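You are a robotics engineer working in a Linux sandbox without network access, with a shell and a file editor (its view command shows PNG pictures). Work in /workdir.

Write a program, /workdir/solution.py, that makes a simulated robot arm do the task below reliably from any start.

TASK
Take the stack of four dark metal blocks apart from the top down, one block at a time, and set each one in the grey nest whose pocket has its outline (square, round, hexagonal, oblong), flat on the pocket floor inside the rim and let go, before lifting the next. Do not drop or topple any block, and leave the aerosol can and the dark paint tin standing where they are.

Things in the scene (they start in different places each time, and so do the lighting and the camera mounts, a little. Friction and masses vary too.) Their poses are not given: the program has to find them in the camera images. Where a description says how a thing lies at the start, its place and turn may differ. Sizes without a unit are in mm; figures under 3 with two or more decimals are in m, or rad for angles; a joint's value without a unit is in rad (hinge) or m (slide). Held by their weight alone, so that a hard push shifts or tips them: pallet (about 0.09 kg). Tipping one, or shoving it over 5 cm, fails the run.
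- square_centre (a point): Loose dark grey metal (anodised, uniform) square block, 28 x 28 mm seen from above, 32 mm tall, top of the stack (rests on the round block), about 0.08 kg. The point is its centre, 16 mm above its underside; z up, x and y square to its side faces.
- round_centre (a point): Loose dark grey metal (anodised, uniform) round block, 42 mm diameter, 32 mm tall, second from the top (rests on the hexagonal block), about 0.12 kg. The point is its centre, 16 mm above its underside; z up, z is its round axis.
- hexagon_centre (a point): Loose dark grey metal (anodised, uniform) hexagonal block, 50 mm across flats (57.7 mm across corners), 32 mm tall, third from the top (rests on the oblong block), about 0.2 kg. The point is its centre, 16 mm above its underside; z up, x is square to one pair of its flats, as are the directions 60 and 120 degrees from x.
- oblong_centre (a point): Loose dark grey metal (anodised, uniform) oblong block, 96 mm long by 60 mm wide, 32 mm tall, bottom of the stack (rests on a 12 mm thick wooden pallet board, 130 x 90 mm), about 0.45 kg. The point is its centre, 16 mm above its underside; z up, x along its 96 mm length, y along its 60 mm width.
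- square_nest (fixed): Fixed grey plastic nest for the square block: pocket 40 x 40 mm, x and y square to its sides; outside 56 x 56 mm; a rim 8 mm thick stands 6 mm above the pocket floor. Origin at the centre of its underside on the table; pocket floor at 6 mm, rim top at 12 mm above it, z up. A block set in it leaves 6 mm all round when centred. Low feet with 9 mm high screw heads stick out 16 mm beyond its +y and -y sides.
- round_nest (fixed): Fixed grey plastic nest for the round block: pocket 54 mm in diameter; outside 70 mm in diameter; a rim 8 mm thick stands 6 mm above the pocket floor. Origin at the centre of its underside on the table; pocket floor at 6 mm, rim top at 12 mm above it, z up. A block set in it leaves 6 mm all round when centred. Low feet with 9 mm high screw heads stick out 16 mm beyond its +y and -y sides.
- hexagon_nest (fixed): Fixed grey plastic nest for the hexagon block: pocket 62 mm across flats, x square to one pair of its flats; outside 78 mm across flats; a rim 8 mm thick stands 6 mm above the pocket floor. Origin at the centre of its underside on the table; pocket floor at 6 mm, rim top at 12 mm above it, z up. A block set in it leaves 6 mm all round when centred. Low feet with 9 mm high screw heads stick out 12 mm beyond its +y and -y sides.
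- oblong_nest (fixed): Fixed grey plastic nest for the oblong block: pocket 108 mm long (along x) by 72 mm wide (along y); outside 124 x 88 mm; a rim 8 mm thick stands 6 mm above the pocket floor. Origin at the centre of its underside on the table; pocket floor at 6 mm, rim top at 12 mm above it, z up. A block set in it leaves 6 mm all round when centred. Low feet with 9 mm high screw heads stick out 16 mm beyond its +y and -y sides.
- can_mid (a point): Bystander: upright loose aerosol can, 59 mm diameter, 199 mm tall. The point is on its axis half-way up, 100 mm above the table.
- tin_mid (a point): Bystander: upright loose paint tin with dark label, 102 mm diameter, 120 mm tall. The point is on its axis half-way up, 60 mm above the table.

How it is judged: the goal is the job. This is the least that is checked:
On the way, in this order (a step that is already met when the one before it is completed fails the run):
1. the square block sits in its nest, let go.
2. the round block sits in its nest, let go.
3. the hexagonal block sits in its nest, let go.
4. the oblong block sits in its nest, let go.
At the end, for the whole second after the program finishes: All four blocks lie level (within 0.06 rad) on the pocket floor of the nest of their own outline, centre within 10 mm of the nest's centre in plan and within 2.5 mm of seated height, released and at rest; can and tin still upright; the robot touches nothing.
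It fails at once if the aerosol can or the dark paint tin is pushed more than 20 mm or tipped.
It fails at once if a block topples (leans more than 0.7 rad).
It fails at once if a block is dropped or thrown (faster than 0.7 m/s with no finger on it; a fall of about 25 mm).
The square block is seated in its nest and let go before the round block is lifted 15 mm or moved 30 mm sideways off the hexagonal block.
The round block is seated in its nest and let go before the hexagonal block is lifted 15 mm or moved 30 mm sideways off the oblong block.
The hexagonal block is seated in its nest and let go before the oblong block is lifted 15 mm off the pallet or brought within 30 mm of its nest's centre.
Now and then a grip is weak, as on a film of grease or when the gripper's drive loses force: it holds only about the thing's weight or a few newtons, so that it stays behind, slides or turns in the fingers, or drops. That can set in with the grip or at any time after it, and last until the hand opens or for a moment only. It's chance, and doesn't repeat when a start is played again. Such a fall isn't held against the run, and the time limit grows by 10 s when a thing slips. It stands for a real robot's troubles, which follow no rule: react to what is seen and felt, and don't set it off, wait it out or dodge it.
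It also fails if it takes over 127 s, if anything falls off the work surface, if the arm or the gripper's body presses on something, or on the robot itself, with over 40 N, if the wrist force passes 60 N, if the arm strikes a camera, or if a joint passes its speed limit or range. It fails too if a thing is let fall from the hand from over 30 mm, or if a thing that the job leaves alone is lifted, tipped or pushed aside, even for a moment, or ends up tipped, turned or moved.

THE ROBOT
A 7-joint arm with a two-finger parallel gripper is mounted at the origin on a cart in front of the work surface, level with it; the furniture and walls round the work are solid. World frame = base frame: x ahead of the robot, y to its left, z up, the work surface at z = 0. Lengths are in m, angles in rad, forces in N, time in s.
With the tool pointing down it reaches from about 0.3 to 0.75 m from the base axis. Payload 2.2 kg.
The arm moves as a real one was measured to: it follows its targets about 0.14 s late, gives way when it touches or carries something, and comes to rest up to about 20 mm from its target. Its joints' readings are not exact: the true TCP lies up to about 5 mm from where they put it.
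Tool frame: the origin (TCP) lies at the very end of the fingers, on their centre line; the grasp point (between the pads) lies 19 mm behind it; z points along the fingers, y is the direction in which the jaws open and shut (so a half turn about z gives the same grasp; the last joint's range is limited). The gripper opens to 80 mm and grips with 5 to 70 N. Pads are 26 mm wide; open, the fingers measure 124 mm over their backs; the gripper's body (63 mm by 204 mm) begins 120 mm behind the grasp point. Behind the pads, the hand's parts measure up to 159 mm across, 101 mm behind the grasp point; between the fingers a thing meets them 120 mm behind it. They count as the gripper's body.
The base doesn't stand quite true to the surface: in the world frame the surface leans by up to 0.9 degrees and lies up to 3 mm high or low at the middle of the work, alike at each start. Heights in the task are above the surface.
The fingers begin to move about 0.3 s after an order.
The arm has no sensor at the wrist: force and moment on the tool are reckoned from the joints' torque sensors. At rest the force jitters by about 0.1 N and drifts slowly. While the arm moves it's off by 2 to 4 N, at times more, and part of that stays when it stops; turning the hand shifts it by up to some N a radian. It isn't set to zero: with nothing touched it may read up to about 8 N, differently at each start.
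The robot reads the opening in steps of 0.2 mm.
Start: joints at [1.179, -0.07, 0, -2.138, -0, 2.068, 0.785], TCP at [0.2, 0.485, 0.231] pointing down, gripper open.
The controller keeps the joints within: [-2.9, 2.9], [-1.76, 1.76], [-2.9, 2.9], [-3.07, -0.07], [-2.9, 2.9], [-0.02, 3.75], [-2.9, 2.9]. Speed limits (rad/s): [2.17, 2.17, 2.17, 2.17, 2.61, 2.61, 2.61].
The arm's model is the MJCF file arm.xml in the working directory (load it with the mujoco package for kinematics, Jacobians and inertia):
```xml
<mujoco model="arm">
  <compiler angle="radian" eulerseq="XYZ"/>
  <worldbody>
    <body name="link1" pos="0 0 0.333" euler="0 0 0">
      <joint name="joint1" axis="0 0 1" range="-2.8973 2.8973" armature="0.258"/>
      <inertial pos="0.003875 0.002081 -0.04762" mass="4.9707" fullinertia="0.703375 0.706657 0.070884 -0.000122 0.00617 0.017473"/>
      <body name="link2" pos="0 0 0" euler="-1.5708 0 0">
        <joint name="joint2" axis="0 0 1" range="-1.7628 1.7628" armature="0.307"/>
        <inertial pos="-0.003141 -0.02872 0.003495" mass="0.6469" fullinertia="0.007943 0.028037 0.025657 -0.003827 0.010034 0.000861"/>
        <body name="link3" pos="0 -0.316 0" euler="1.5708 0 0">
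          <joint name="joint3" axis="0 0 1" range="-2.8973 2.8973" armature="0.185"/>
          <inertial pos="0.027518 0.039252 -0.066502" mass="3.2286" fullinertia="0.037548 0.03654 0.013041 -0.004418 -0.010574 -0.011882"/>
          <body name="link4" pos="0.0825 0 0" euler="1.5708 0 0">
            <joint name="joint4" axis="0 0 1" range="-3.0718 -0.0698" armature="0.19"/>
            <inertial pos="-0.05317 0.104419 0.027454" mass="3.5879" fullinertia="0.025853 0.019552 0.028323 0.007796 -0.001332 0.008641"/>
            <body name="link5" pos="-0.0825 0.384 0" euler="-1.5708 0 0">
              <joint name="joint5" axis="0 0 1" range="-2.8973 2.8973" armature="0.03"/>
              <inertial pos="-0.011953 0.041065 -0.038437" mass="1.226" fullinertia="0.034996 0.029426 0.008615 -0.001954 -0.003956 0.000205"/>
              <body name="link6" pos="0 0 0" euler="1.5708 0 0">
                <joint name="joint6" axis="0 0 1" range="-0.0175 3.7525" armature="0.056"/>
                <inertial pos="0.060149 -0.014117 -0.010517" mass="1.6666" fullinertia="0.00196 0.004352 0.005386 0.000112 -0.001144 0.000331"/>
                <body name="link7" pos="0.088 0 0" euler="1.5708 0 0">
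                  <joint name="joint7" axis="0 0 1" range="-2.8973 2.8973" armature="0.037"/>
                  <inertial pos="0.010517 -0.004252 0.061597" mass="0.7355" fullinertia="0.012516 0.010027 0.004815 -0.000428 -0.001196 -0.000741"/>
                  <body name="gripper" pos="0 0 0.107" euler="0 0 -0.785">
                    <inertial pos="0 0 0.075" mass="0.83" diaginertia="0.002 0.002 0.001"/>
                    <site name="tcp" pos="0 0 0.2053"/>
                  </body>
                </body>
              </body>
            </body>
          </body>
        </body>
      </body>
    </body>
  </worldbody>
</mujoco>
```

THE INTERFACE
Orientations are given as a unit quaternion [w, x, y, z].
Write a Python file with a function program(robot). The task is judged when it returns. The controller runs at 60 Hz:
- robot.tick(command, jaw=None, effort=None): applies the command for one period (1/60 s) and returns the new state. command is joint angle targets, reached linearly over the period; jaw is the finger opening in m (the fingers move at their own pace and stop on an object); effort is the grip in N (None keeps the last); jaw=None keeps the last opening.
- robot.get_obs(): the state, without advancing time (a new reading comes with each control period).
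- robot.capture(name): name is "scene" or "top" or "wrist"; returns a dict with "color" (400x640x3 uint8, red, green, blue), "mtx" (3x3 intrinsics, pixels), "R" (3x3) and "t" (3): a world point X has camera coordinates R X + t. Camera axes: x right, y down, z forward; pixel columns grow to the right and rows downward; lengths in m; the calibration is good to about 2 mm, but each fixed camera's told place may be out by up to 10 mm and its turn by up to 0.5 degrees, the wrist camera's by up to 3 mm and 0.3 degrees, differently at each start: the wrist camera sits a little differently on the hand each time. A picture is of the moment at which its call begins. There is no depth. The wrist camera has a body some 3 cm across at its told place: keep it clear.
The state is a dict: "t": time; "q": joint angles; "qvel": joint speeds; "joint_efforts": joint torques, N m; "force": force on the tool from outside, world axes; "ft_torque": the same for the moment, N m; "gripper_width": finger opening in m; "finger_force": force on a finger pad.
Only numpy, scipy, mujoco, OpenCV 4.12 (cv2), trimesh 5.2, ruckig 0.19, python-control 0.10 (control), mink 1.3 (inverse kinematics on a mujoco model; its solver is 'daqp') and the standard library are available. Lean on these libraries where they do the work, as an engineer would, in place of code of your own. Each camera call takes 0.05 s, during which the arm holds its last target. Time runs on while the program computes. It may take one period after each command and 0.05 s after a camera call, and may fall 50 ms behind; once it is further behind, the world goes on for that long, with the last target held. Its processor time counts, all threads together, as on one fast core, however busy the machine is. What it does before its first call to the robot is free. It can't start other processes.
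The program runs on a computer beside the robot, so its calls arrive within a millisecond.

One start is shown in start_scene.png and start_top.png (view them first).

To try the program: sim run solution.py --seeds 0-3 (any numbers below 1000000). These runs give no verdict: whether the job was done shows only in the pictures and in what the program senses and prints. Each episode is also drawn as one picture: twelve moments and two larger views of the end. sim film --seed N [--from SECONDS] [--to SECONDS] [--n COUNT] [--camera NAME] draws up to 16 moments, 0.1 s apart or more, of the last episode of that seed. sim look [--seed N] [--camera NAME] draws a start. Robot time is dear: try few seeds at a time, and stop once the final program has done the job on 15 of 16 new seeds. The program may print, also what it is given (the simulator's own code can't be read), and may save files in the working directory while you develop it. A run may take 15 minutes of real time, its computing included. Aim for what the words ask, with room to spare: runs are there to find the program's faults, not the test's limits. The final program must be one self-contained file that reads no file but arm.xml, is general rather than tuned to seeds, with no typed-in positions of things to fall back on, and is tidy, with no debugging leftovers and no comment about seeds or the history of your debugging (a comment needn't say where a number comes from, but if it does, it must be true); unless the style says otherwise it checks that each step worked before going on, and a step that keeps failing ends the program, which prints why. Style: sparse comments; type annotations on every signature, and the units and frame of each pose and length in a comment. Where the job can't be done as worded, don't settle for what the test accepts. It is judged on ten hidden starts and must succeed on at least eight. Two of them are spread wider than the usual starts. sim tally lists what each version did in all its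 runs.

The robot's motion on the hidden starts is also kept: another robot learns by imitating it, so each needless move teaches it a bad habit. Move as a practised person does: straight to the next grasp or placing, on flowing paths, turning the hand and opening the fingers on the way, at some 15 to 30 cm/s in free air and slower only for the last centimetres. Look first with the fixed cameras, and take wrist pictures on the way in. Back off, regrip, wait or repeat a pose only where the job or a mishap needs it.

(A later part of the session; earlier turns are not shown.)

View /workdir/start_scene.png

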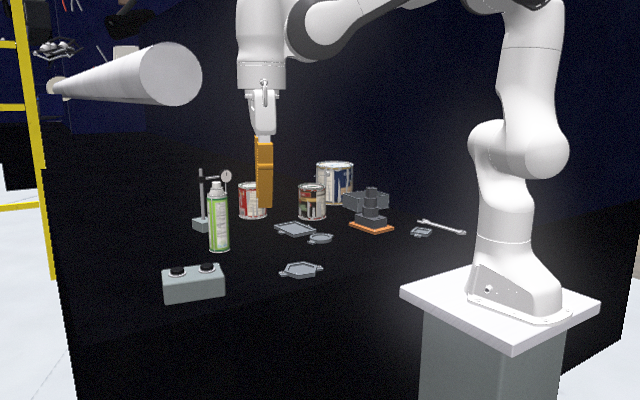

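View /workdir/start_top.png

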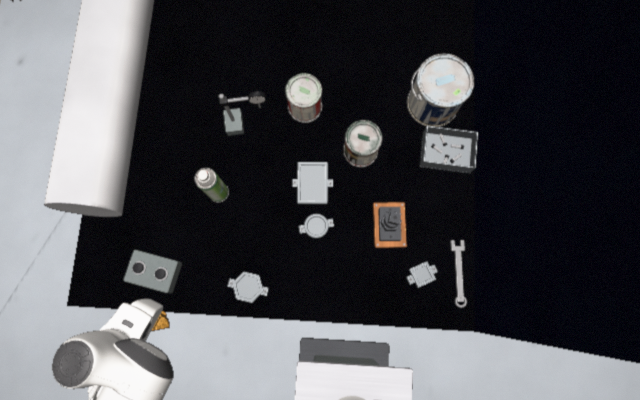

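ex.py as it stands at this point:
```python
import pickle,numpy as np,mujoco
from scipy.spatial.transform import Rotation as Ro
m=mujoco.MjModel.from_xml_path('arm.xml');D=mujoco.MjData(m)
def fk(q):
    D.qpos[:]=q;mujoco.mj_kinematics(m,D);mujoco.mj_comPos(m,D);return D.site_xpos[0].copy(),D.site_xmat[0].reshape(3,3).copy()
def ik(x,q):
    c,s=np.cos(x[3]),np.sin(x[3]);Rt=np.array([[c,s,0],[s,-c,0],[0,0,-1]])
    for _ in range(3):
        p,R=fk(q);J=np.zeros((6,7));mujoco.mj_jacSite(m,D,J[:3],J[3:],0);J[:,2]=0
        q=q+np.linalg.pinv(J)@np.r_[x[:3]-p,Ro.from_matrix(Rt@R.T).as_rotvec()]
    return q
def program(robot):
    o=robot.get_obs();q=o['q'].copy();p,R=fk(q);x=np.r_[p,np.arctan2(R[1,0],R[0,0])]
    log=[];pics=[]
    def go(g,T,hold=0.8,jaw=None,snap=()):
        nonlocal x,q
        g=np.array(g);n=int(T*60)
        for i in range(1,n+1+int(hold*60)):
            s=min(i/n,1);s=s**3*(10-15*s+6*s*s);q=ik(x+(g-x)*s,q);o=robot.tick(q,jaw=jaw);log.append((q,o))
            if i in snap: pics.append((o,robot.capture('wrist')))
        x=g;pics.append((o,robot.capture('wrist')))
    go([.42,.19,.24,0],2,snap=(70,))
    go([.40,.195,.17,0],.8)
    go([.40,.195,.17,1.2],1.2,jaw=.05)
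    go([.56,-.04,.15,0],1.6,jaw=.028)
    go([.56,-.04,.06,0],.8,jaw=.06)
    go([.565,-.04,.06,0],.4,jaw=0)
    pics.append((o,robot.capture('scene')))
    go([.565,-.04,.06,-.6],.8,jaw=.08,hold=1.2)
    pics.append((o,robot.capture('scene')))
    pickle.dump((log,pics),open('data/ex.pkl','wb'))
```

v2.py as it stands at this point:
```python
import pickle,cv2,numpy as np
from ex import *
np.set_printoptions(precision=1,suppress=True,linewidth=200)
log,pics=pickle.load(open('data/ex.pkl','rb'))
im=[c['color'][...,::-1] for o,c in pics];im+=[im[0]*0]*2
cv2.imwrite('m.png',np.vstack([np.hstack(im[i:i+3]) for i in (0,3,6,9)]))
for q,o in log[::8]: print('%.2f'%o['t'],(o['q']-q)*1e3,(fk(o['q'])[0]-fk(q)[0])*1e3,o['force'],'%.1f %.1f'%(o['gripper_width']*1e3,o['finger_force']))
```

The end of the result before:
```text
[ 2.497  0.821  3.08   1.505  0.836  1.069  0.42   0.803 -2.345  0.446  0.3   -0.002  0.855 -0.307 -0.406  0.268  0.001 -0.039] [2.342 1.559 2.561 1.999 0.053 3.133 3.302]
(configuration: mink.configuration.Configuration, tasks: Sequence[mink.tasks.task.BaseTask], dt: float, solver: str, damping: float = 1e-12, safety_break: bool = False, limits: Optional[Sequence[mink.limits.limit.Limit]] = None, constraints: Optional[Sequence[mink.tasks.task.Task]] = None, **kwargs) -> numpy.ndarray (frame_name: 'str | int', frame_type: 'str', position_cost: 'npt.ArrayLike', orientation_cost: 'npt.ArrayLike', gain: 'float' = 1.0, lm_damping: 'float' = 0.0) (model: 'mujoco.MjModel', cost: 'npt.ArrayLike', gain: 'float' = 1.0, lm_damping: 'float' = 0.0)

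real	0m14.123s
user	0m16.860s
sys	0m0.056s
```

```bash
cd /workdir; cat > v4.py <<'E'
import pickle,cv2,numpy as np
from ex import *
np.set_printoptions(precision=1,suppress=True)
out=[]
for i in (0,1,2,6):
    d=pickle.load(open(f'data/s{i}.pkl','rb'));c=d['wrist'];p,R=fk(d['obs']['q'])
    im=cv2.resize(c['color'][...,::-1],None,fx=3,fy=3,interpolation=cv2.INTER_CUBIC)
    for s in(1,-1):
      for P in ([[13,40,-120],[13,40,0],[-13,40,0],[-13,40,-120]],[[13,40,0],[13,43,0],[13,62,-38],[13,70,-80],[13,79.5,-120]]):
        X=(np.array(P)*[1,s,1]/1e3@R.T+p)@c['R'].T+c['t'];u=X@c['mtx'].T;u=u[:,:2]/u[:,2:]
        cv2.polylines(im,[np.int32(u*3+1)],False,(0,255,0))
    out.append(im[600:])
cv2.imwrite('m.png',cv2.resize(np.vstack(out),None,fx=.8,fy=.8))
E
python v4.py
```

View /workdir/m.png

View /workdir/pics/film_13_5.png

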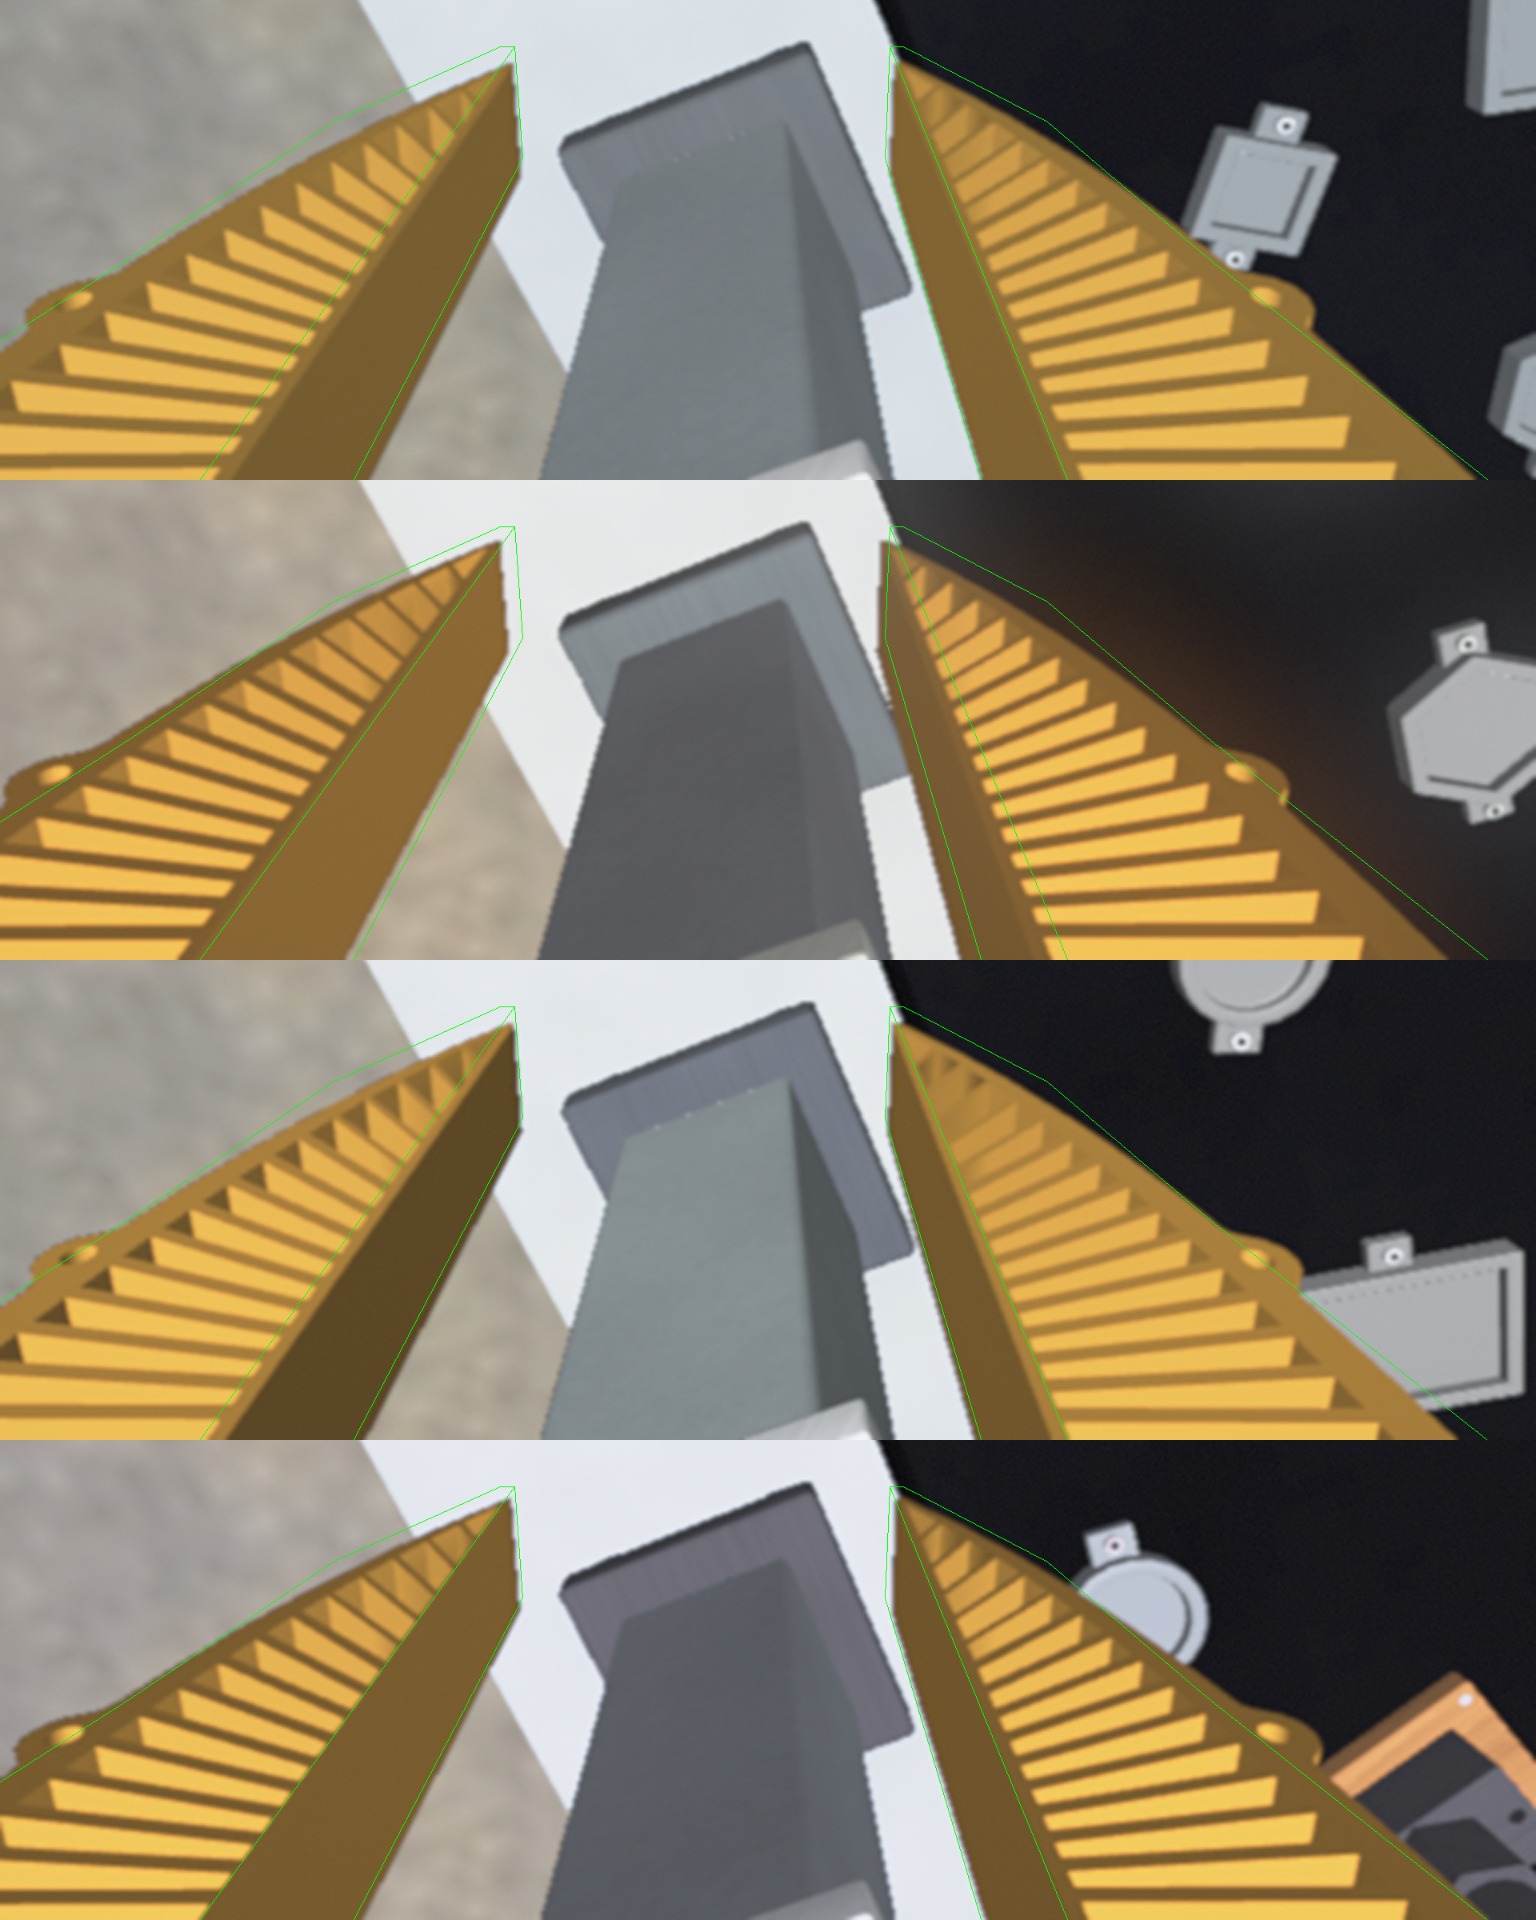

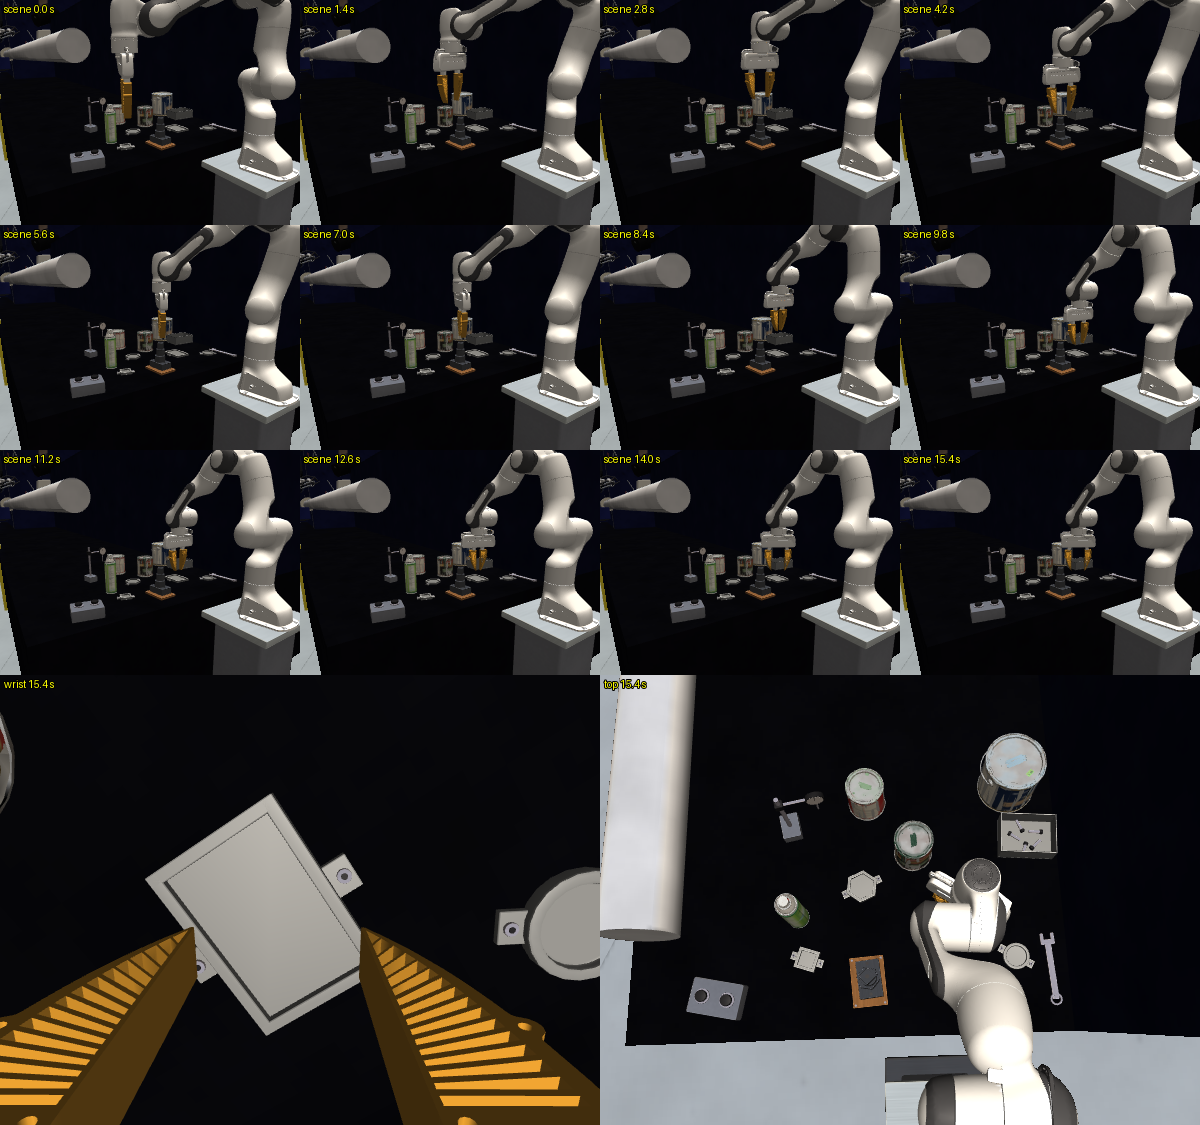

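```bash
cd /workdir; cat > part1.py <<'E'
"""Unstack four metal blocks, top down, into the nests of their outlines.

Lengths are in m, angles in rad, forces in N and times in s. A pose is a 4x4 matrix in the world
(base) frame unless a comment names another frame. Tool frame: origin at the TCP, z along the
fingers, y along the jaws' travel.
"""
from __future__ import annotations

from collections import deque
from dataclasses import dataclass, replace
from functools import cached_property
from itertools import product
from typing import Any, Callable, Sequence

import cv2
import mink
import mujoco
import numpy as np
import ruckig
from numpy.typing import ArrayLike
from scipy import ndimage
from scipy.spatial.transform import Rotation

Array = np.ndarray
cv2.setNumThreads(1)

DT = 1 / 60
BLOCK_HEIGHT = 0.032  # m
POCKET_FLOOR = 0.006  # m above a nest's underside
PAD_WIDTH = 0.026  # m, along tool x
MAX_OPENING = 0.080  # m, along tool y
TABLE_SHADE = 22.0  # grey level


class Failure(Exception):
    """A step that cannot be made to work."""


# ---------------------------------------------------------------- geometry

def make_pose(place: ArrayLike = (0, 0, 0), turn: ArrayLike = (0, 0, 0)) -> Array:
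    """Pose from a place (m) and a rotation vector (rad), both in the parent frame."""
    pose = np.eye(4)
    pose[:3, :3] = cv2.Rodrigues(np.array(turn, float))[0]
    pose[:3, 3] = place
    return pose


def apply(pose: Array, points: Array) -> Array:
    """Points (m) from the pose's own frame into its parent frame."""
    return points @ pose[:3, :3].T + pose[:3, 3]


def nudged(pose: Array, twist: ArrayLike) -> Array:
    """The pose shifted (m) and turned about its origin (rad), in its parent's axes."""
    result = make_pose(pose[:3, 3] + twist[:3], twist[3:])
    result[:3, :3] = result[:3, :3] @ pose[:3, :3]
    return result


def yaw_of(pose: Array) -> float:
    return float(np.arctan2(pose[1, 0], pose[0, 0]))


def tilt_of(pose: Array) -> float:
    return float(np.arccos(np.clip(pose[2, 2], -1, 1)))


def wrap(angle: float, period: float = 2 * np.pi) -> float:
    return (angle + period / 2) % period - period / 2


def rectangle(length: float, width: float) -> Array:
    """Anticlockwise corners (m) about the centre, the length along x."""
    return np.array([[1, -1], [1, 1], [-1, 1], [-1, -1]]) * [length / 2, width / 2]


def polygon(sides: int, across: float) -> Array:
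    """Anticlockwise corners (m) about the centre, x square to a flat; across flats in m."""
    angles = (2 * np.arange(sides) - 1) * np.pi / sides
    return np.c_[np.cos(angles), np.sin(angles)] * across / 2 / np.cos(np.pi / sides)


def at_height(outline: Array, z: float) -> Array:
    """Plan points (m) raised to z (m) in the same frame."""
    return np.c_[outline, np.full(len(outline), z)]


@dataclass(frozen=True, eq=False)
class Prism:
    """A convex upright prism. Own frame: origin at its centre, z up."""
    outline: Array  # m, own frame
    height: float  # m
    shade: float  # rough grey level of a well lit face
    period: float  # rad: the least turn about z after which it looks the same, 0 if round
    feet: float = 0.0  # m that feet stick out on the +y and -y sides

    @cached_property
    def corners(self) -> Array:  # m, own frame
        return np.vstack([at_height(self.outline, z * self.height) for z in (0.5, -0.5)])

    @cached_property
    def radius(self) -> float:  # m, in plan
        return float(np.linalg.norm(self.outline, axis=1).max())

    @cached_property
    def faces(self) -> tuple[Array, Array]:
        """Outward normals and distances (m, own frame) of the sides, the top and the bottom."""
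        along = np.roll(self.outline, -1, axis=0) - self.outline
        sides = np.c_[along[:, 1], -along[:, 0]] / np.linalg.norm(along, axis=1)[:, None]
        normals = np.vstack([at_height(sides, 0), [0, 0, 1], [0, 0, -1]])
        return normals, (self.corners @ normals.T).max(axis=0)

    @cached_property
    def edges(self) -> tuple[Array, Array, Array]:
        """Points on the edges (m, own frame), the edge's direction and its two faces."""
        n = len(self.outline)
        lines = [(i, (i + 1) % n, i, n) for i in range(n)]
        if self.height >= BLOCK_HEIGHT:
            lines += [(n + i, n + (i + 1) % n, i, n + 1) for i in range(n)]
            lines += [(i, n + i, i, (i - 1) % n) for i in range(n) if self.period]
        rows = []
        for a, b, left, right in lines:
            span = self.corners[b] - self.corners[a]
            length = np.linalg.norm(span)
            count = max(2, round(length / max(0.0025, self.radius / 16)))
            for share in (np.arange(count) + 0.5) / count:
                rows.append([*(self.corners[a] + share * span), *(span / length), left, right])
        table = np.array(rows)
        if self.feet:
            table = table[np.abs(table[:, 0]) > 0.014]
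        return table[:, :3], table[:, 3:6], table[:, 6:].astype(int)


@dataclass(eq=False)
class Solid:
    shape: Prism
    pose: Array  # own frame in the world, m

    @property
    def centre(self) -> Array:  # m, world
        return self.pose[:3, 3]

    @property
    def top(self) -> float:  # m, world z
        return float(apply(self.pose, self.shape.corners)[:, 2].max())

    @property
    def bottom(self) -> float:  # m, world z
        return float(apply(self.pose, self.shape.corners)[:, 2].min())


@dataclass(frozen=True)
class Part:
    name: str
    block: Prism
    nest: Prism
    width: float  # m between the gripped faces
    jaw_yaw: float  # rad from the block's x to a direction square to gripped faces
    mass: float  # kg


PARTS = (
    Part("square", Prism(polygon(4, 0.028), BLOCK_HEIGHT, 105, np.pi / 2),
         Prism(polygon(4, 0.056), 0.012, 200, np.pi, 0.016), 0.028, 0.0, 0.08),
    Part("round", Prism(polygon(24, 0.042), BLOCK_HEIGHT, 105, 0.0),
         Prism(polygon(24, 0.070), 0.012, 200, 0.0, 0.016), 0.042, 0.0, 0.12),
    Part("hexagon", Prism(polygon(6, 0.050), BLOCK_HEIGHT, 105, np.pi / 3),
         Prism(polygon(6, 0.078), 0.012, 200, np.pi, 0.012), 0.050, 0.0, 0.20),
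    Part("oblong", Prism(rectangle(0.096, 0.060), BLOCK_HEIGHT, 105, np.pi),
         Prism(rectangle(0.124, 0.088), 0.012, 200, np.pi, 0.016), 0.060, np.pi / 2, 0.45),
)
PALLET = Prism(rectangle(0.130, 0.090), 0.012, 175, np.pi)
# Radius and height above the table (m) of rings round each bystander.
CAN_RINGS = ((0.0295, 0.0), (0.0295, 0.170), (0.016, 0.199))
TIN_RINGS = ((0.051, 0.0), (0.051, 0.120))
# A finger's thickness behind its pad, and the tool z at which it is that thick (m).
FINGER_BACK = np.array([[0.003, 0.0], [0.020, -0.038], [0.034, -0.075], [0.040, -0.120]])


@dataclass
class Post:
    """An upright cylinder that the hand keeps clear of."""
    place: Array  # m, world x and y
    radius: float  # m
    top: float  # m, world z


# ---------------------------------------------------------------- pictures

class View:
    """A picture and the pose (m, world) of the camera that took it."""

    def __init__(self, shot: dict[str, Any], shift: ArrayLike = (0, 0, 0)) -> None:
        """shift: correction to the camera's told place, m, in camera axes."""
        self.colour, self.matrix = shot["color"], shot["mtx"]
        self.pose = np.eye(4)
        self.pose[:3, :3] = shot["R"].T
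        self.pose[:3, 3] = shot["R"].T @ (np.asarray(shift) - shot["t"])
        self.grey = cv2.cvtColor(self.colour, cv2.COLOR_RGB2GRAY).astype(np.float32)
        self.clear = np.zeros(self.grey.shape, np.uint8)
        self.clear[4:-4, 4:-4] = 1

    def project(self, points: Array) -> Array:
        """Pixels of points (m, world)."""
        image = (points - self.pose[:3, 3]) @ (self.pose[:3, :3] @ self.matrix.T)
        return image[..., :2] / np.maximum(image[..., 2:], 0.01)

    def rays(self, pixels: Array) -> Array:
        """World directions through pixels, scaled to unit depth."""
        return at_height(pixels, 1) @ (self.pose[:3, :3] @ np.linalg.inv(self.matrix)).T

    def on_plane(self, pixels: Array, z: float) -> Array:
        """Points (m, world) at height z (m) that the pixels show."""
        rays = self.rays(pixels)
        return self.pose[:3, 3] + rays * (z - self.pose[2, 3]) / rays[:, 2:]

    def mask_fingers(self, tool: Array, opening: float) -> None:
        """tool: pose in the world, m; opening in m."""
        section = np.vstack([FINGER_BACK, [[0, 0], [0, -0.12]]]) + [opening / 2, 0]
        for side in (-1, 1):
            corners = [[x * PAD_WIDTH, side * y, z] for x in (-0.5, 0.5) for y, z in section]
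            hull = cv2.convexHull(np.int32(self.project(apply(tool, np.array(corners))).round()))
            cv2.fillConvexPoly(self.clear, hull, 0)
            cv2.polylines(self.clear, [hull], True, 0, 7)

    @cached_property
    def slope(self) -> Array:
        """Direction of rising brightness: near unit length on edges, near zero elsewhere."""
        level = cv2.GaussianBlur(cv2.log(self.grey + 20), (0, 0), 1.3)
        dx, dy = (cv2.Sobel(level, -1, *order, scale=1 / 8) for order in ((1, 0), (0, 1)))
        scale = self.clear / (cv2.magnitude(dx, dy) + 0.03)
        return cv2.merge([dx * scale, dy * scale])


def sample(image: Array, pixels: Array) -> Array:
    """The image at a rows x columns x 2 array of pixels; zero outside it."""
    return cv2.remap(image, pixels.astype(np.float32), None, cv2.INTER_LINEAR)


# ---------------------------------------------------------------- first look, from above

PLAN_CORNER = np.array([0.22, -0.62])  # m, world: the plan covers the arm's reach over the table
PLAN_CELL = 0.003  # m
PLAN_SIZE = (210, 414)  # cells along x and y


def match_outline(plan: Array, shape: Prism, hollow: Prism | None = None) -> tuple[Solid, float]:
    """Best place of a flat shape in a plan of -1 (background) to 1, and its score up to 1."""
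    pieces = [shape.outline]
    if shape.feet:
        pieces.append(rectangle(0.020, 2 * (shape.outline[:, 1].max() + shape.feet)))
    half, fine = int((shape.radius + shape.feet + 0.012) / PLAN_CELL), 5

    def draw(outlines: list[Array], yaw: float, grow: int = 0) -> Array:
        canvas = np.zeros(((2 * half + 1) * fine,) * 2, np.uint8)
        for outline in outlines:
            turned = apply(make_pose(turn=(0, 0, yaw)), at_height(outline, 0))[:, :2]
            cells = np.int32(np.round(turned / PLAN_CELL * fine + len(canvas) // 2))
            cv2.fillConvexPoly(canvas, cells, 1)
            if grow:
                cv2.polylines(canvas, [cells], True, 1, 2 * grow * fine)
        return cv2.resize(np.float32(canvas), (2 * half + 1,) * 2, interpolation=cv2.INTER_AREA)

    def match(area: Array, yaw: float) -> tuple[float, float, tuple[int, int]]:
        template = 2 * draw(pieces, yaw) - draw(pieces, yaw, 3)
        if hollow:
            template -= draw([hollow.outline], yaw)
        _, score, _, cell = cv2.minMaxLoc(cv2.matchTemplate(area, template, cv2.TM_CCORR))
        return score / np.square(template).sum(), yaw, cell

    _, rough, cell = max(match(plan, yaw) for yaw in np.arange(-6, 6) * np.pi / 12)
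    x, y = np.maximum(np.array(cell) - 3, 0)
    area = plan[y:y + 2 * half + 7, x:x + 2 * half + 7]
    score, yaw, cell = max(match(area, rough + turn) for turn in np.linspace(-0.18, 0.18, 13))
    place = PLAN_CORNER + (np.array(cell) + [x, y] + half) * PLAN_CELL
    return Solid(shape, make_pose((*place, shape.height / 2), (0, 0, yaw))), score


def find_flat_things(view: View) -> tuple[Solid, list[Solid]]:
    """The pallet and the nests, in the order of PARTS."""
    cells = np.stack(np.meshgrid(*map(np.arange, PLAN_SIZE)), axis=-1).reshape(-1, 2)
    pixels = view.project(at_height(PLAN_CORNER + cells * PLAN_CELL, PALLET.height))
    plan = np.float32(sample(view.colour, pixels.reshape(*PLAN_SIZE[::-1], 2)))
    warmth = (plan[..., 0] - plan[..., 2]) / (plan[..., 0] + 40)
    pallet, score = match_outline(np.clip((warmth - 0.25) / 0.1, -1, 1), PALLET, PARTS[-1].block)
    if score < 0.45:
        raise Failure("the pallet is not in the top picture")
    grey = plan.min(axis=2)
    level, _ = cv2.threshold(np.uint8(grey), 0, 1, cv2.THRESH_OTSU)
    bright = np.clip((grey - level) / 25, -1, 1)

    def erase(solid: Solid) -> None:
        outline = apply(solid.pose, at_height(solid.shape.outline, 0))[:, :2]
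        cv2.fillConvexPoly(bright, np.int32(np.round((outline - PLAN_CORNER) / PLAN_CELL)), -1)

    erase(pallet)
    nests = []
    for part in reversed(PARTS):
        nest, score = match_outline(bright, part.nest)
        if score < 0.6:
            raise Failure(f"the {part.name} nest is not in the top picture")
        erase(nest)
        nests.insert(0, nest)
    return pallet, nests


def find_bystanders(view: View, known: list[Solid]) -> list[Post]:
    """The can and the tins, by their silhouettes and pale tops."""
    grey = view.grey.copy()
    for solid in known:
        rim = at_height(polygon(16, 2 * solid.shape.radius), 0)
        cv2.fillConvexPoly(grey, np.int32(view.project(apply(solid.pose, rim))), 0)
    above_table = cv2.morphologyEx(grey, cv2.MORPH_TOPHAT, np.ones((61, 61), np.uint8))
    solid_map = np.clip((above_table - 15) / 20, 0, 1)
    pale_map = np.clip((above_table - 80) / 60, 0, 1)
    red, green, blue = cv2.split(np.float32(view.colour))
    green_map = np.clip((green - np.maximum(red, blue) - 5) / 10, 0, 1)
    tops = np.argwhere(cv2.erode(pale_map, np.ones((3, 3)))[::2, ::2] > 0.5)[:, ::-1] * 2.0

    def scores(rings: Sequence[tuple[float, float]]) -> tuple[Array, Array, Array]:
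        (radius, _), (_, shoulder), (lid, height) = rings[0], rings[1], rings[-1]
        feet = view.on_plane(tops, height) * [1, 1, 0]
        feet = feet[(feet[:, 0] > PLAN_CORNER[0]) & (np.linalg.norm(feet, axis=1) < 1.0)]
        circle = polygon(16, 2.0)
        away = (feet[:, :2] - view.pose[:2, 3]) @ circle.T > 0

        def ring(image: Array, size: float, z: float) -> Array:
            return sample(image, view.project(feet[:, None] + at_height(circle * size, z)))

        def border(size: float) -> Array:
            return np.where(away, ring(solid_map, size, shoulder), ring(solid_map, size, 0)).mean(1)

        fit = sum(border(radius - gap) - border(radius + gap) for gap in (0.003, 0.006, 0.010)) / 3
        pale = sum(ring(pale_map, lid * share, height).mean(1) for share in (0.5, 0.8)) / 2
        return feet[:, :2], fit * pale, ring(green_map, 0.7 * radius, 0.04).mean(1)

    places, fit, greenness = scores(CAN_RINGS)
    best = np.argmax(fit * (1 + 2 * greenness))
    if fit[best] < 0.4:
        raise Failure("the aerosol can is not in the top picture")
    posts = [Post(places[best], CAN_RINGS[0][0], CAN_RINGS[-1][1])]
    places, fit, _ = scores(TIN_RINGS)
    while fit.max() > 0.45:
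        place = places[np.argmax(fit)]
        posts.append(Post(place, *TIN_RINGS[-1]))
        fit[np.linalg.norm(places - place, axis=1) < 0.09] = 0
    if len(posts) < 2:
        raise Failure("the paint tin is not in the top picture")
    return posts


# ---------------------------------------------------------------- close look, by edges

@dataclass
class Edges:
    points: Array  # m, world
    rising: Array  # unit image direction across the edge, towards its brighter side


def cast(view: View, pixels: Array, scene: list[Solid]) -> tuple[Array, Array]:
    """Depth (m, camera z) and grey level that the scene's model predicts at the pixels."""
    rays = view.rays(pixels)
    depth, shade = np.full(len(rays), np.inf), np.full(len(rays), TABLE_SHADE)
    low, high = pixels.min(axis=0), pixels.max(axis=0)
    for solid in scene:
        corners = view.project(apply(solid.pose, solid.shape.corners))
        if (corners.max(axis=0) < low).any() or (corners.min(axis=0) > high).any():
            continue
        normals = solid.shape.faces[0] @ solid.pose[:3, :3].T
        rate = rays @ normals.T + 1e-12
        reach = (solid.shape.faces[1] + normals @ (solid.centre - view.pose[:3, 3])) / rate
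        entries = np.where(rate < 0, reach, 0)
        entry = entries.max(axis=1)
        hit = entry < np.minimum(np.where(rate > 0, reach, np.inf).min(axis=1), depth)
        lit = solid.shape.shade * (0.45 + 0.55 * np.maximum(normals[:, 2], 0))
        depth[hit], shade[hit] = entry[hit], lit[entries.argmax(axis=1)[hit]]
    return depth, shade


def across(view: View, points: Array, directions: Array) -> Array:
    """Unit image normals of lines through points (m, world) along world directions."""
    along = view.project(points + 1e-4 * directions) - view.project(points)
    return along[:, ::-1] * [1, -1] / (np.linalg.norm(along, axis=1, keepdims=True) + 1e-12)


def visible_edges(view: View, solid: Solid, others: list[Solid]) -> Edges:
    """The solid's edge points that should be in sight and show a step in brightness."""
    points, directions, pairs = solid.shape.edges
    normals, distances = solid.shape.faces
    facing = normals @ ((view.pose[:3, 3] - solid.centre) @ solid.pose[:3, :3]) > distances
    front = facing[pairs].any(axis=1)
    points = apply(solid.pose, points[front])
    if not front.any():
        return Edges(points, points[:, :2])
    pixels = view.project(points)
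    normal = across(view, points, directions[front] @ solid.pose[:3, :3].T)
    either_side = np.vstack([pixels + 1.5 * normal, pixels - 1.5 * normal])
    depth, shade = (values.reshape(2, -1) for values in cast(view, either_side, [solid, *others]))
    own_depth = (points - view.pose[:3, 3]) @ view.pose[:3, 2]
    step = shade[0] - shade[1]
    keep = (depth.min(axis=0) > own_depth - 0.012) & (np.abs(step) > 35)
    keep &= sample(view.clear, pixels[None])[0] > 0
    return Edges(points[keep], (normal * np.sign(step)[:, None])[keep])


def agreement(view: View, edges: Edges, shifts: Array) -> Array:
    """How well the picture shows the edges (up to 1) after each shift (m, world)."""
    if not len(edges.points):
        return np.zeros(len(shifts))
    slope = sample(view.slope, view.project(edges.points + shifts[:, None]))
    with_edge = slope[..., 0] * edges.rising[:, 0] + slope[..., 1] * edges.rising[:, 1]
    askew = slope[..., 0] * edges.rising[:, 1] - slope[..., 1] * edges.rising[:, 0]
    return np.maximum(with_edge - np.abs(askew), 0).sum(axis=1) / (len(edges.points) + 8)


def edge_offsets(image: Array, view: View, edges: Edges, reach: float) -> tuple[Array, Array]:
    """Pixels from each edge point to the steepest rise within reach, and whether there is one."""
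    steps = np.arange(-reach - 1, reach + 1.1, 0.5)
    lines = view.project(edges.points)[:, None] + steps[:, None] * edges.rising[:, None]
    rise = ndimage.gaussian_filter1d(sample(image, lines), 1.2, axis=1, order=1, mode="nearest")
    peak = rise[:, 2:-2].argmax(axis=1) + 2
    before, at, after = (rise[np.arange(len(peak)), peak + i] for i in (-1, 0, 1))
    fine = 0.25 * (after - before) / np.maximum(2 * at - before - after, 1e-6)
    found = (at > 2) & (at >= before) & (at >= after)
    return np.where(found, steps[peak] + fine, 0), found


def sensitivity(view: View, edges: Edges, origin: Array) -> Array:
    """Pixels that each edge moves per world twist (m, rad) about the origin (m, world)."""
    pixels = view.project(edges.points)
    moved = view.project(edges.points + 1e-5 * np.eye(3)[:, None])
    per_shift = ((moved - pixels) * edges.rising).sum(axis=2).T / 1e-5
    return np.c_[per_shift, np.cross(edges.points - origin, per_shift)]


def refine(view: View, solid: Solid, others: list[Solid], doubt: Array) -> tuple[Array, float]:
    """Pose (m, world) fitted to the picture's edges, and the share of edges that confirm it.

    doubt: each column is a world twist (m, rad) by which the present pose may well be out.
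    """
    fitted, amounts, share = replace(solid), np.zeros(doubt.shape[1]), 0.0
    for reach in (5, 3, 2, 2):
        edges = visible_edges(view, fitted, others)
        if len(edges.points) < 12:
            return solid.pose, 0.0
        offsets, found = edge_offsets(view.grey, view, edges, reach)
        share = float(np.mean(found & (np.abs(offsets) < 1.0)))
        weights = found / (1 + (offsets / (0.4 * reach)) ** 2)
        rows = sensitivity(view, edges, fitted.centre) @ doubt
        amounts += np.linalg.solve((rows.T * weights) @ rows + np.eye(len(amounts)),
                                   rows.T @ (weights * offsets) - amounts)
        fitted.pose = nudged(solid.pose, doubt @ amounts)
    return fitted.pose, share


def grid(reach: float, step: float) -> Array:
    """Level shifts (m, world) over a disc."""
    line = np.arange(-round(reach / step), round(reach / step) + 1) * step
    shifts = np.array(list(product(line, line, [0.0])))
    return shifts[np.linalg.norm(shifts, axis=1) <= reach + step / 2]


def camera_shift(shot: dict[str, Any], tool: Array, opening: float) -> Array:
    """Correction (m, camera axes) that puts the pads' outline where the wrist picture shows it.

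    tool: pose in the world, m; opening in m.
    """
    rows = []
    for y in (-opening / 2, opening / 2):
        rows += [[x, y, 0, 1, 0, 0] for x in np.linspace(-0.009, 0.009, 20)]
        rows += [[-PAD_WIDTH / 2, y, z, 0, 0, 1] for z in np.linspace(-0.04, -0.006, 20)]
    table = np.array(rows)
    points, directions = apply(tool, table[:, :3]), table[:, 3:] @ tool[:3, :3].T
    colour = np.float32(shot["color"])
    yellowness = 2 * (colour[..., 0] - colour[..., 2])
    shift = np.zeros(3)
    for reach in (12, 6, 3, 3):
        view = View(shot, shift)
        normal, columns = across(view, points, directions), view.project(points)[:, :1]
        edges = Edges(points, normal * np.sign(normal[:, :1] * (columns - columns.mean())))
        offsets, found = edge_offsets(yellowness, view, edges, reach)
        weights = found / (1 + (offsets / (0.5 * reach)) ** 2)
        rates = -sensitivity(view, edges, tool[:3, 3])[:, :3] @ view.pose[:3, :3]
        shift += np.linalg.solve((rates.T * weights) @ rates + np.eye(3) / 0.002 ** 2,
                                 rates.T @ (weights * offsets) - shift / 0.002 ** 2)
    return shift
E
cat > t1.py <<'E'
import pickle,time,part1 as S
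from part1 import *
from ex import fk
np.set_printoptions(precision=3,suppress=True,linewidth=200)
def tool(o):
    p,R=fk(o['q']);T=np.eye(4);T[:3,:3]=R;T[:3,3]=p;return T
mo=S.match_outline
def w(*a):
    r=mo(*a);print('%.2f'%r[1],end=' ');return r
S.match_outline=w
if __name__=='__main__':
  ims=[]
  for i in range(12):
    d=pickle.load(open(f'data/s{i}.pkl','rb'));v=View(d['top']);t=time.process_time()
    p,n=find_flat_things(v);t1=time.process_time();b=find_bystanders(v,[p,*n]);print(i,'%.2f %.2f'%(t1-t,time.process_time()-t1),[x.place for x in b],camera_shift(d['wrist'],tool(d['obs']),.08)*1e3)
    im=cv2.resize(v.colour[...,::-1],None,fx=2,fy=2)
    for s in [p,*n]: cv2.polylines(im,[np.int32(2*v.project(apply(s.pose,at_height(s.shape.outline,.006)))+1)],True,(0,255,0))
    for s in b:
        for z in (0,s.top): cv2.polylines(im,[np.int32(2*v.project(at_height(polygon(20,2*s.radius)+s.place,z))+1)],True,(0,0,255))
    ims.append(im[120:640,340:980])
  cv2.imwrite('m.png',np.vstack([np.hstack(ims[i:i+3]) for i in (0,3,6,9)]))
  log,pics=pickle.load(open('data/ex.pkl','rb'))
  for k in (0,1,2,3,4,5,8): o,c=pics[k];print(o['gripper_width'],camera_shift(c,tool(o),o['gripper_width'])*1e3)
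  d=pickle.load(open(f'data/s5.pkl','rb'));a=View(d['top']);b=View(d['scene'])
  for z in(.3,.35,.4,.45,.5):print(z,a.on_plane(np.array([[88.,232],[125,232]]),z),b.project(a.on_plane(np.array([[88.,232]]),z)))
E
python t1.py
```

View /workdir/m.png

```text
0.61 1.00 0.98 0.98 1.00 0 0.10 0.04 [array([0.627, 0.418]), array([0.905, 0.185])] [-0.569 -2.713  4.695]
0.72 1.00 1.02 0.99 0.99 1 0.09 0.05 [array([0.644, 0.364]), array([0.891, 0.202]), array([0.363, 0.578])] [ 2.299 -2.306  4.366]
0.55 1.01 0.98 1.00 1.01 2 0.09 0.04 [array([0.597, 0.351]), array([0.911, 0.193]), array([0.378, 0.573])] [-0.257 -2.48   3.757]
0.78 0.98 0.99 0.98 0.97 3 0.09 0.04 [array([0.608, 0.331]), array([0.897, 0.185])] [ 0.213 -0.957  5.77 ]
0.83 1.00 1.01 1.01 1.00 4 0.10 0.05 [array([0.598, 0.391]), array([0.891, 0.192]), array([0.364, 0.571])] [0.155 0.316 2.472]
0.74 0.98 0.97 0.98 0.99 5 0.08 0.04 [array([0.578, 0.376]), array([0.898, 0.184]), array([0.372, 0.568])] [-0.502  1.821  4.278]
0.85 1.00 0.99 0.99 0.97 6 0.09 0.04 [array([0.615, 0.35 ]), array([0.9  , 0.193]), array([0.362, 0.564])] [-0.677 -1.461  6.609]
0.66 0.99 1.01 0.99 0.99 7 0.09 0.04 [array([0.647, 0.387]), array([0.897, 0.193]), array([0.804, 0.067]), array([0.367, 0.564])] [ 0.895 -1.101  5.45 ]
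0.75 0.98 0.97 1.00 0.97 8 0.09 0.04 [array([0.595, 0.421]), array([0.901, 0.185]), array([0.37 , 0.562])] [ 1.202 -1.4    4.978]
0.68 1.00 0.97 0.97 0.98 9 0.09 0.05 [array([0.638, 0.367]), array([0.908, 0.193]), array([0.377, 0.573])] [-1.037 -0.82   4.785]
0.64 1.01 1.01 1.01 1.00 10 0.09 0.04 [array([0.555, 0.424]), array([0.895, 0.195])] [ 2.232 -2.279  2.677]
0.61 0.99 1.00 1.00 1.00 11 0.09 0.04 [array([0.616, 0.404]), array([0.885, 0.189]), array([0.354, 0.566])] [-0.893 -2.668  2.952]
0.080475 [0.069 1.383 0.803]
0.080475 [-0.149  1.584 -1.677]
0.080475 [-0.192  0.878 -1.751]
0.04995 [-0.098  0.436 -3.074]
0.027934999999999998 [-0.276 -0.495 -1.091]
0.05994 [-0.351 -0.039  2.624]
0.07992 [-0.338 -0.192  1.621]
0.3 [[0.5   0.653 0.3  ]
 [0.497 0.568 0.3  ]] [[150.837 159.603]]
0.35 [[0.491 0.629 0.35 ]
 [0.488 0.548 0.35 ]] [[160.886 137.252]]
0.4 [[0.482 0.605 0.4  ]
 [0.479 0.528 0.4  ]] [[171.059 114.627]]
0.45 [[0.473 0.581 0.45 ]
 [0.47  0.508 0.45 ]] [[181.358  91.721]]
0.5 [[0.464 0.557 0.5  ]
 [0.462 0.487 0.5  ]] [[191.784  68.53 ]]
```

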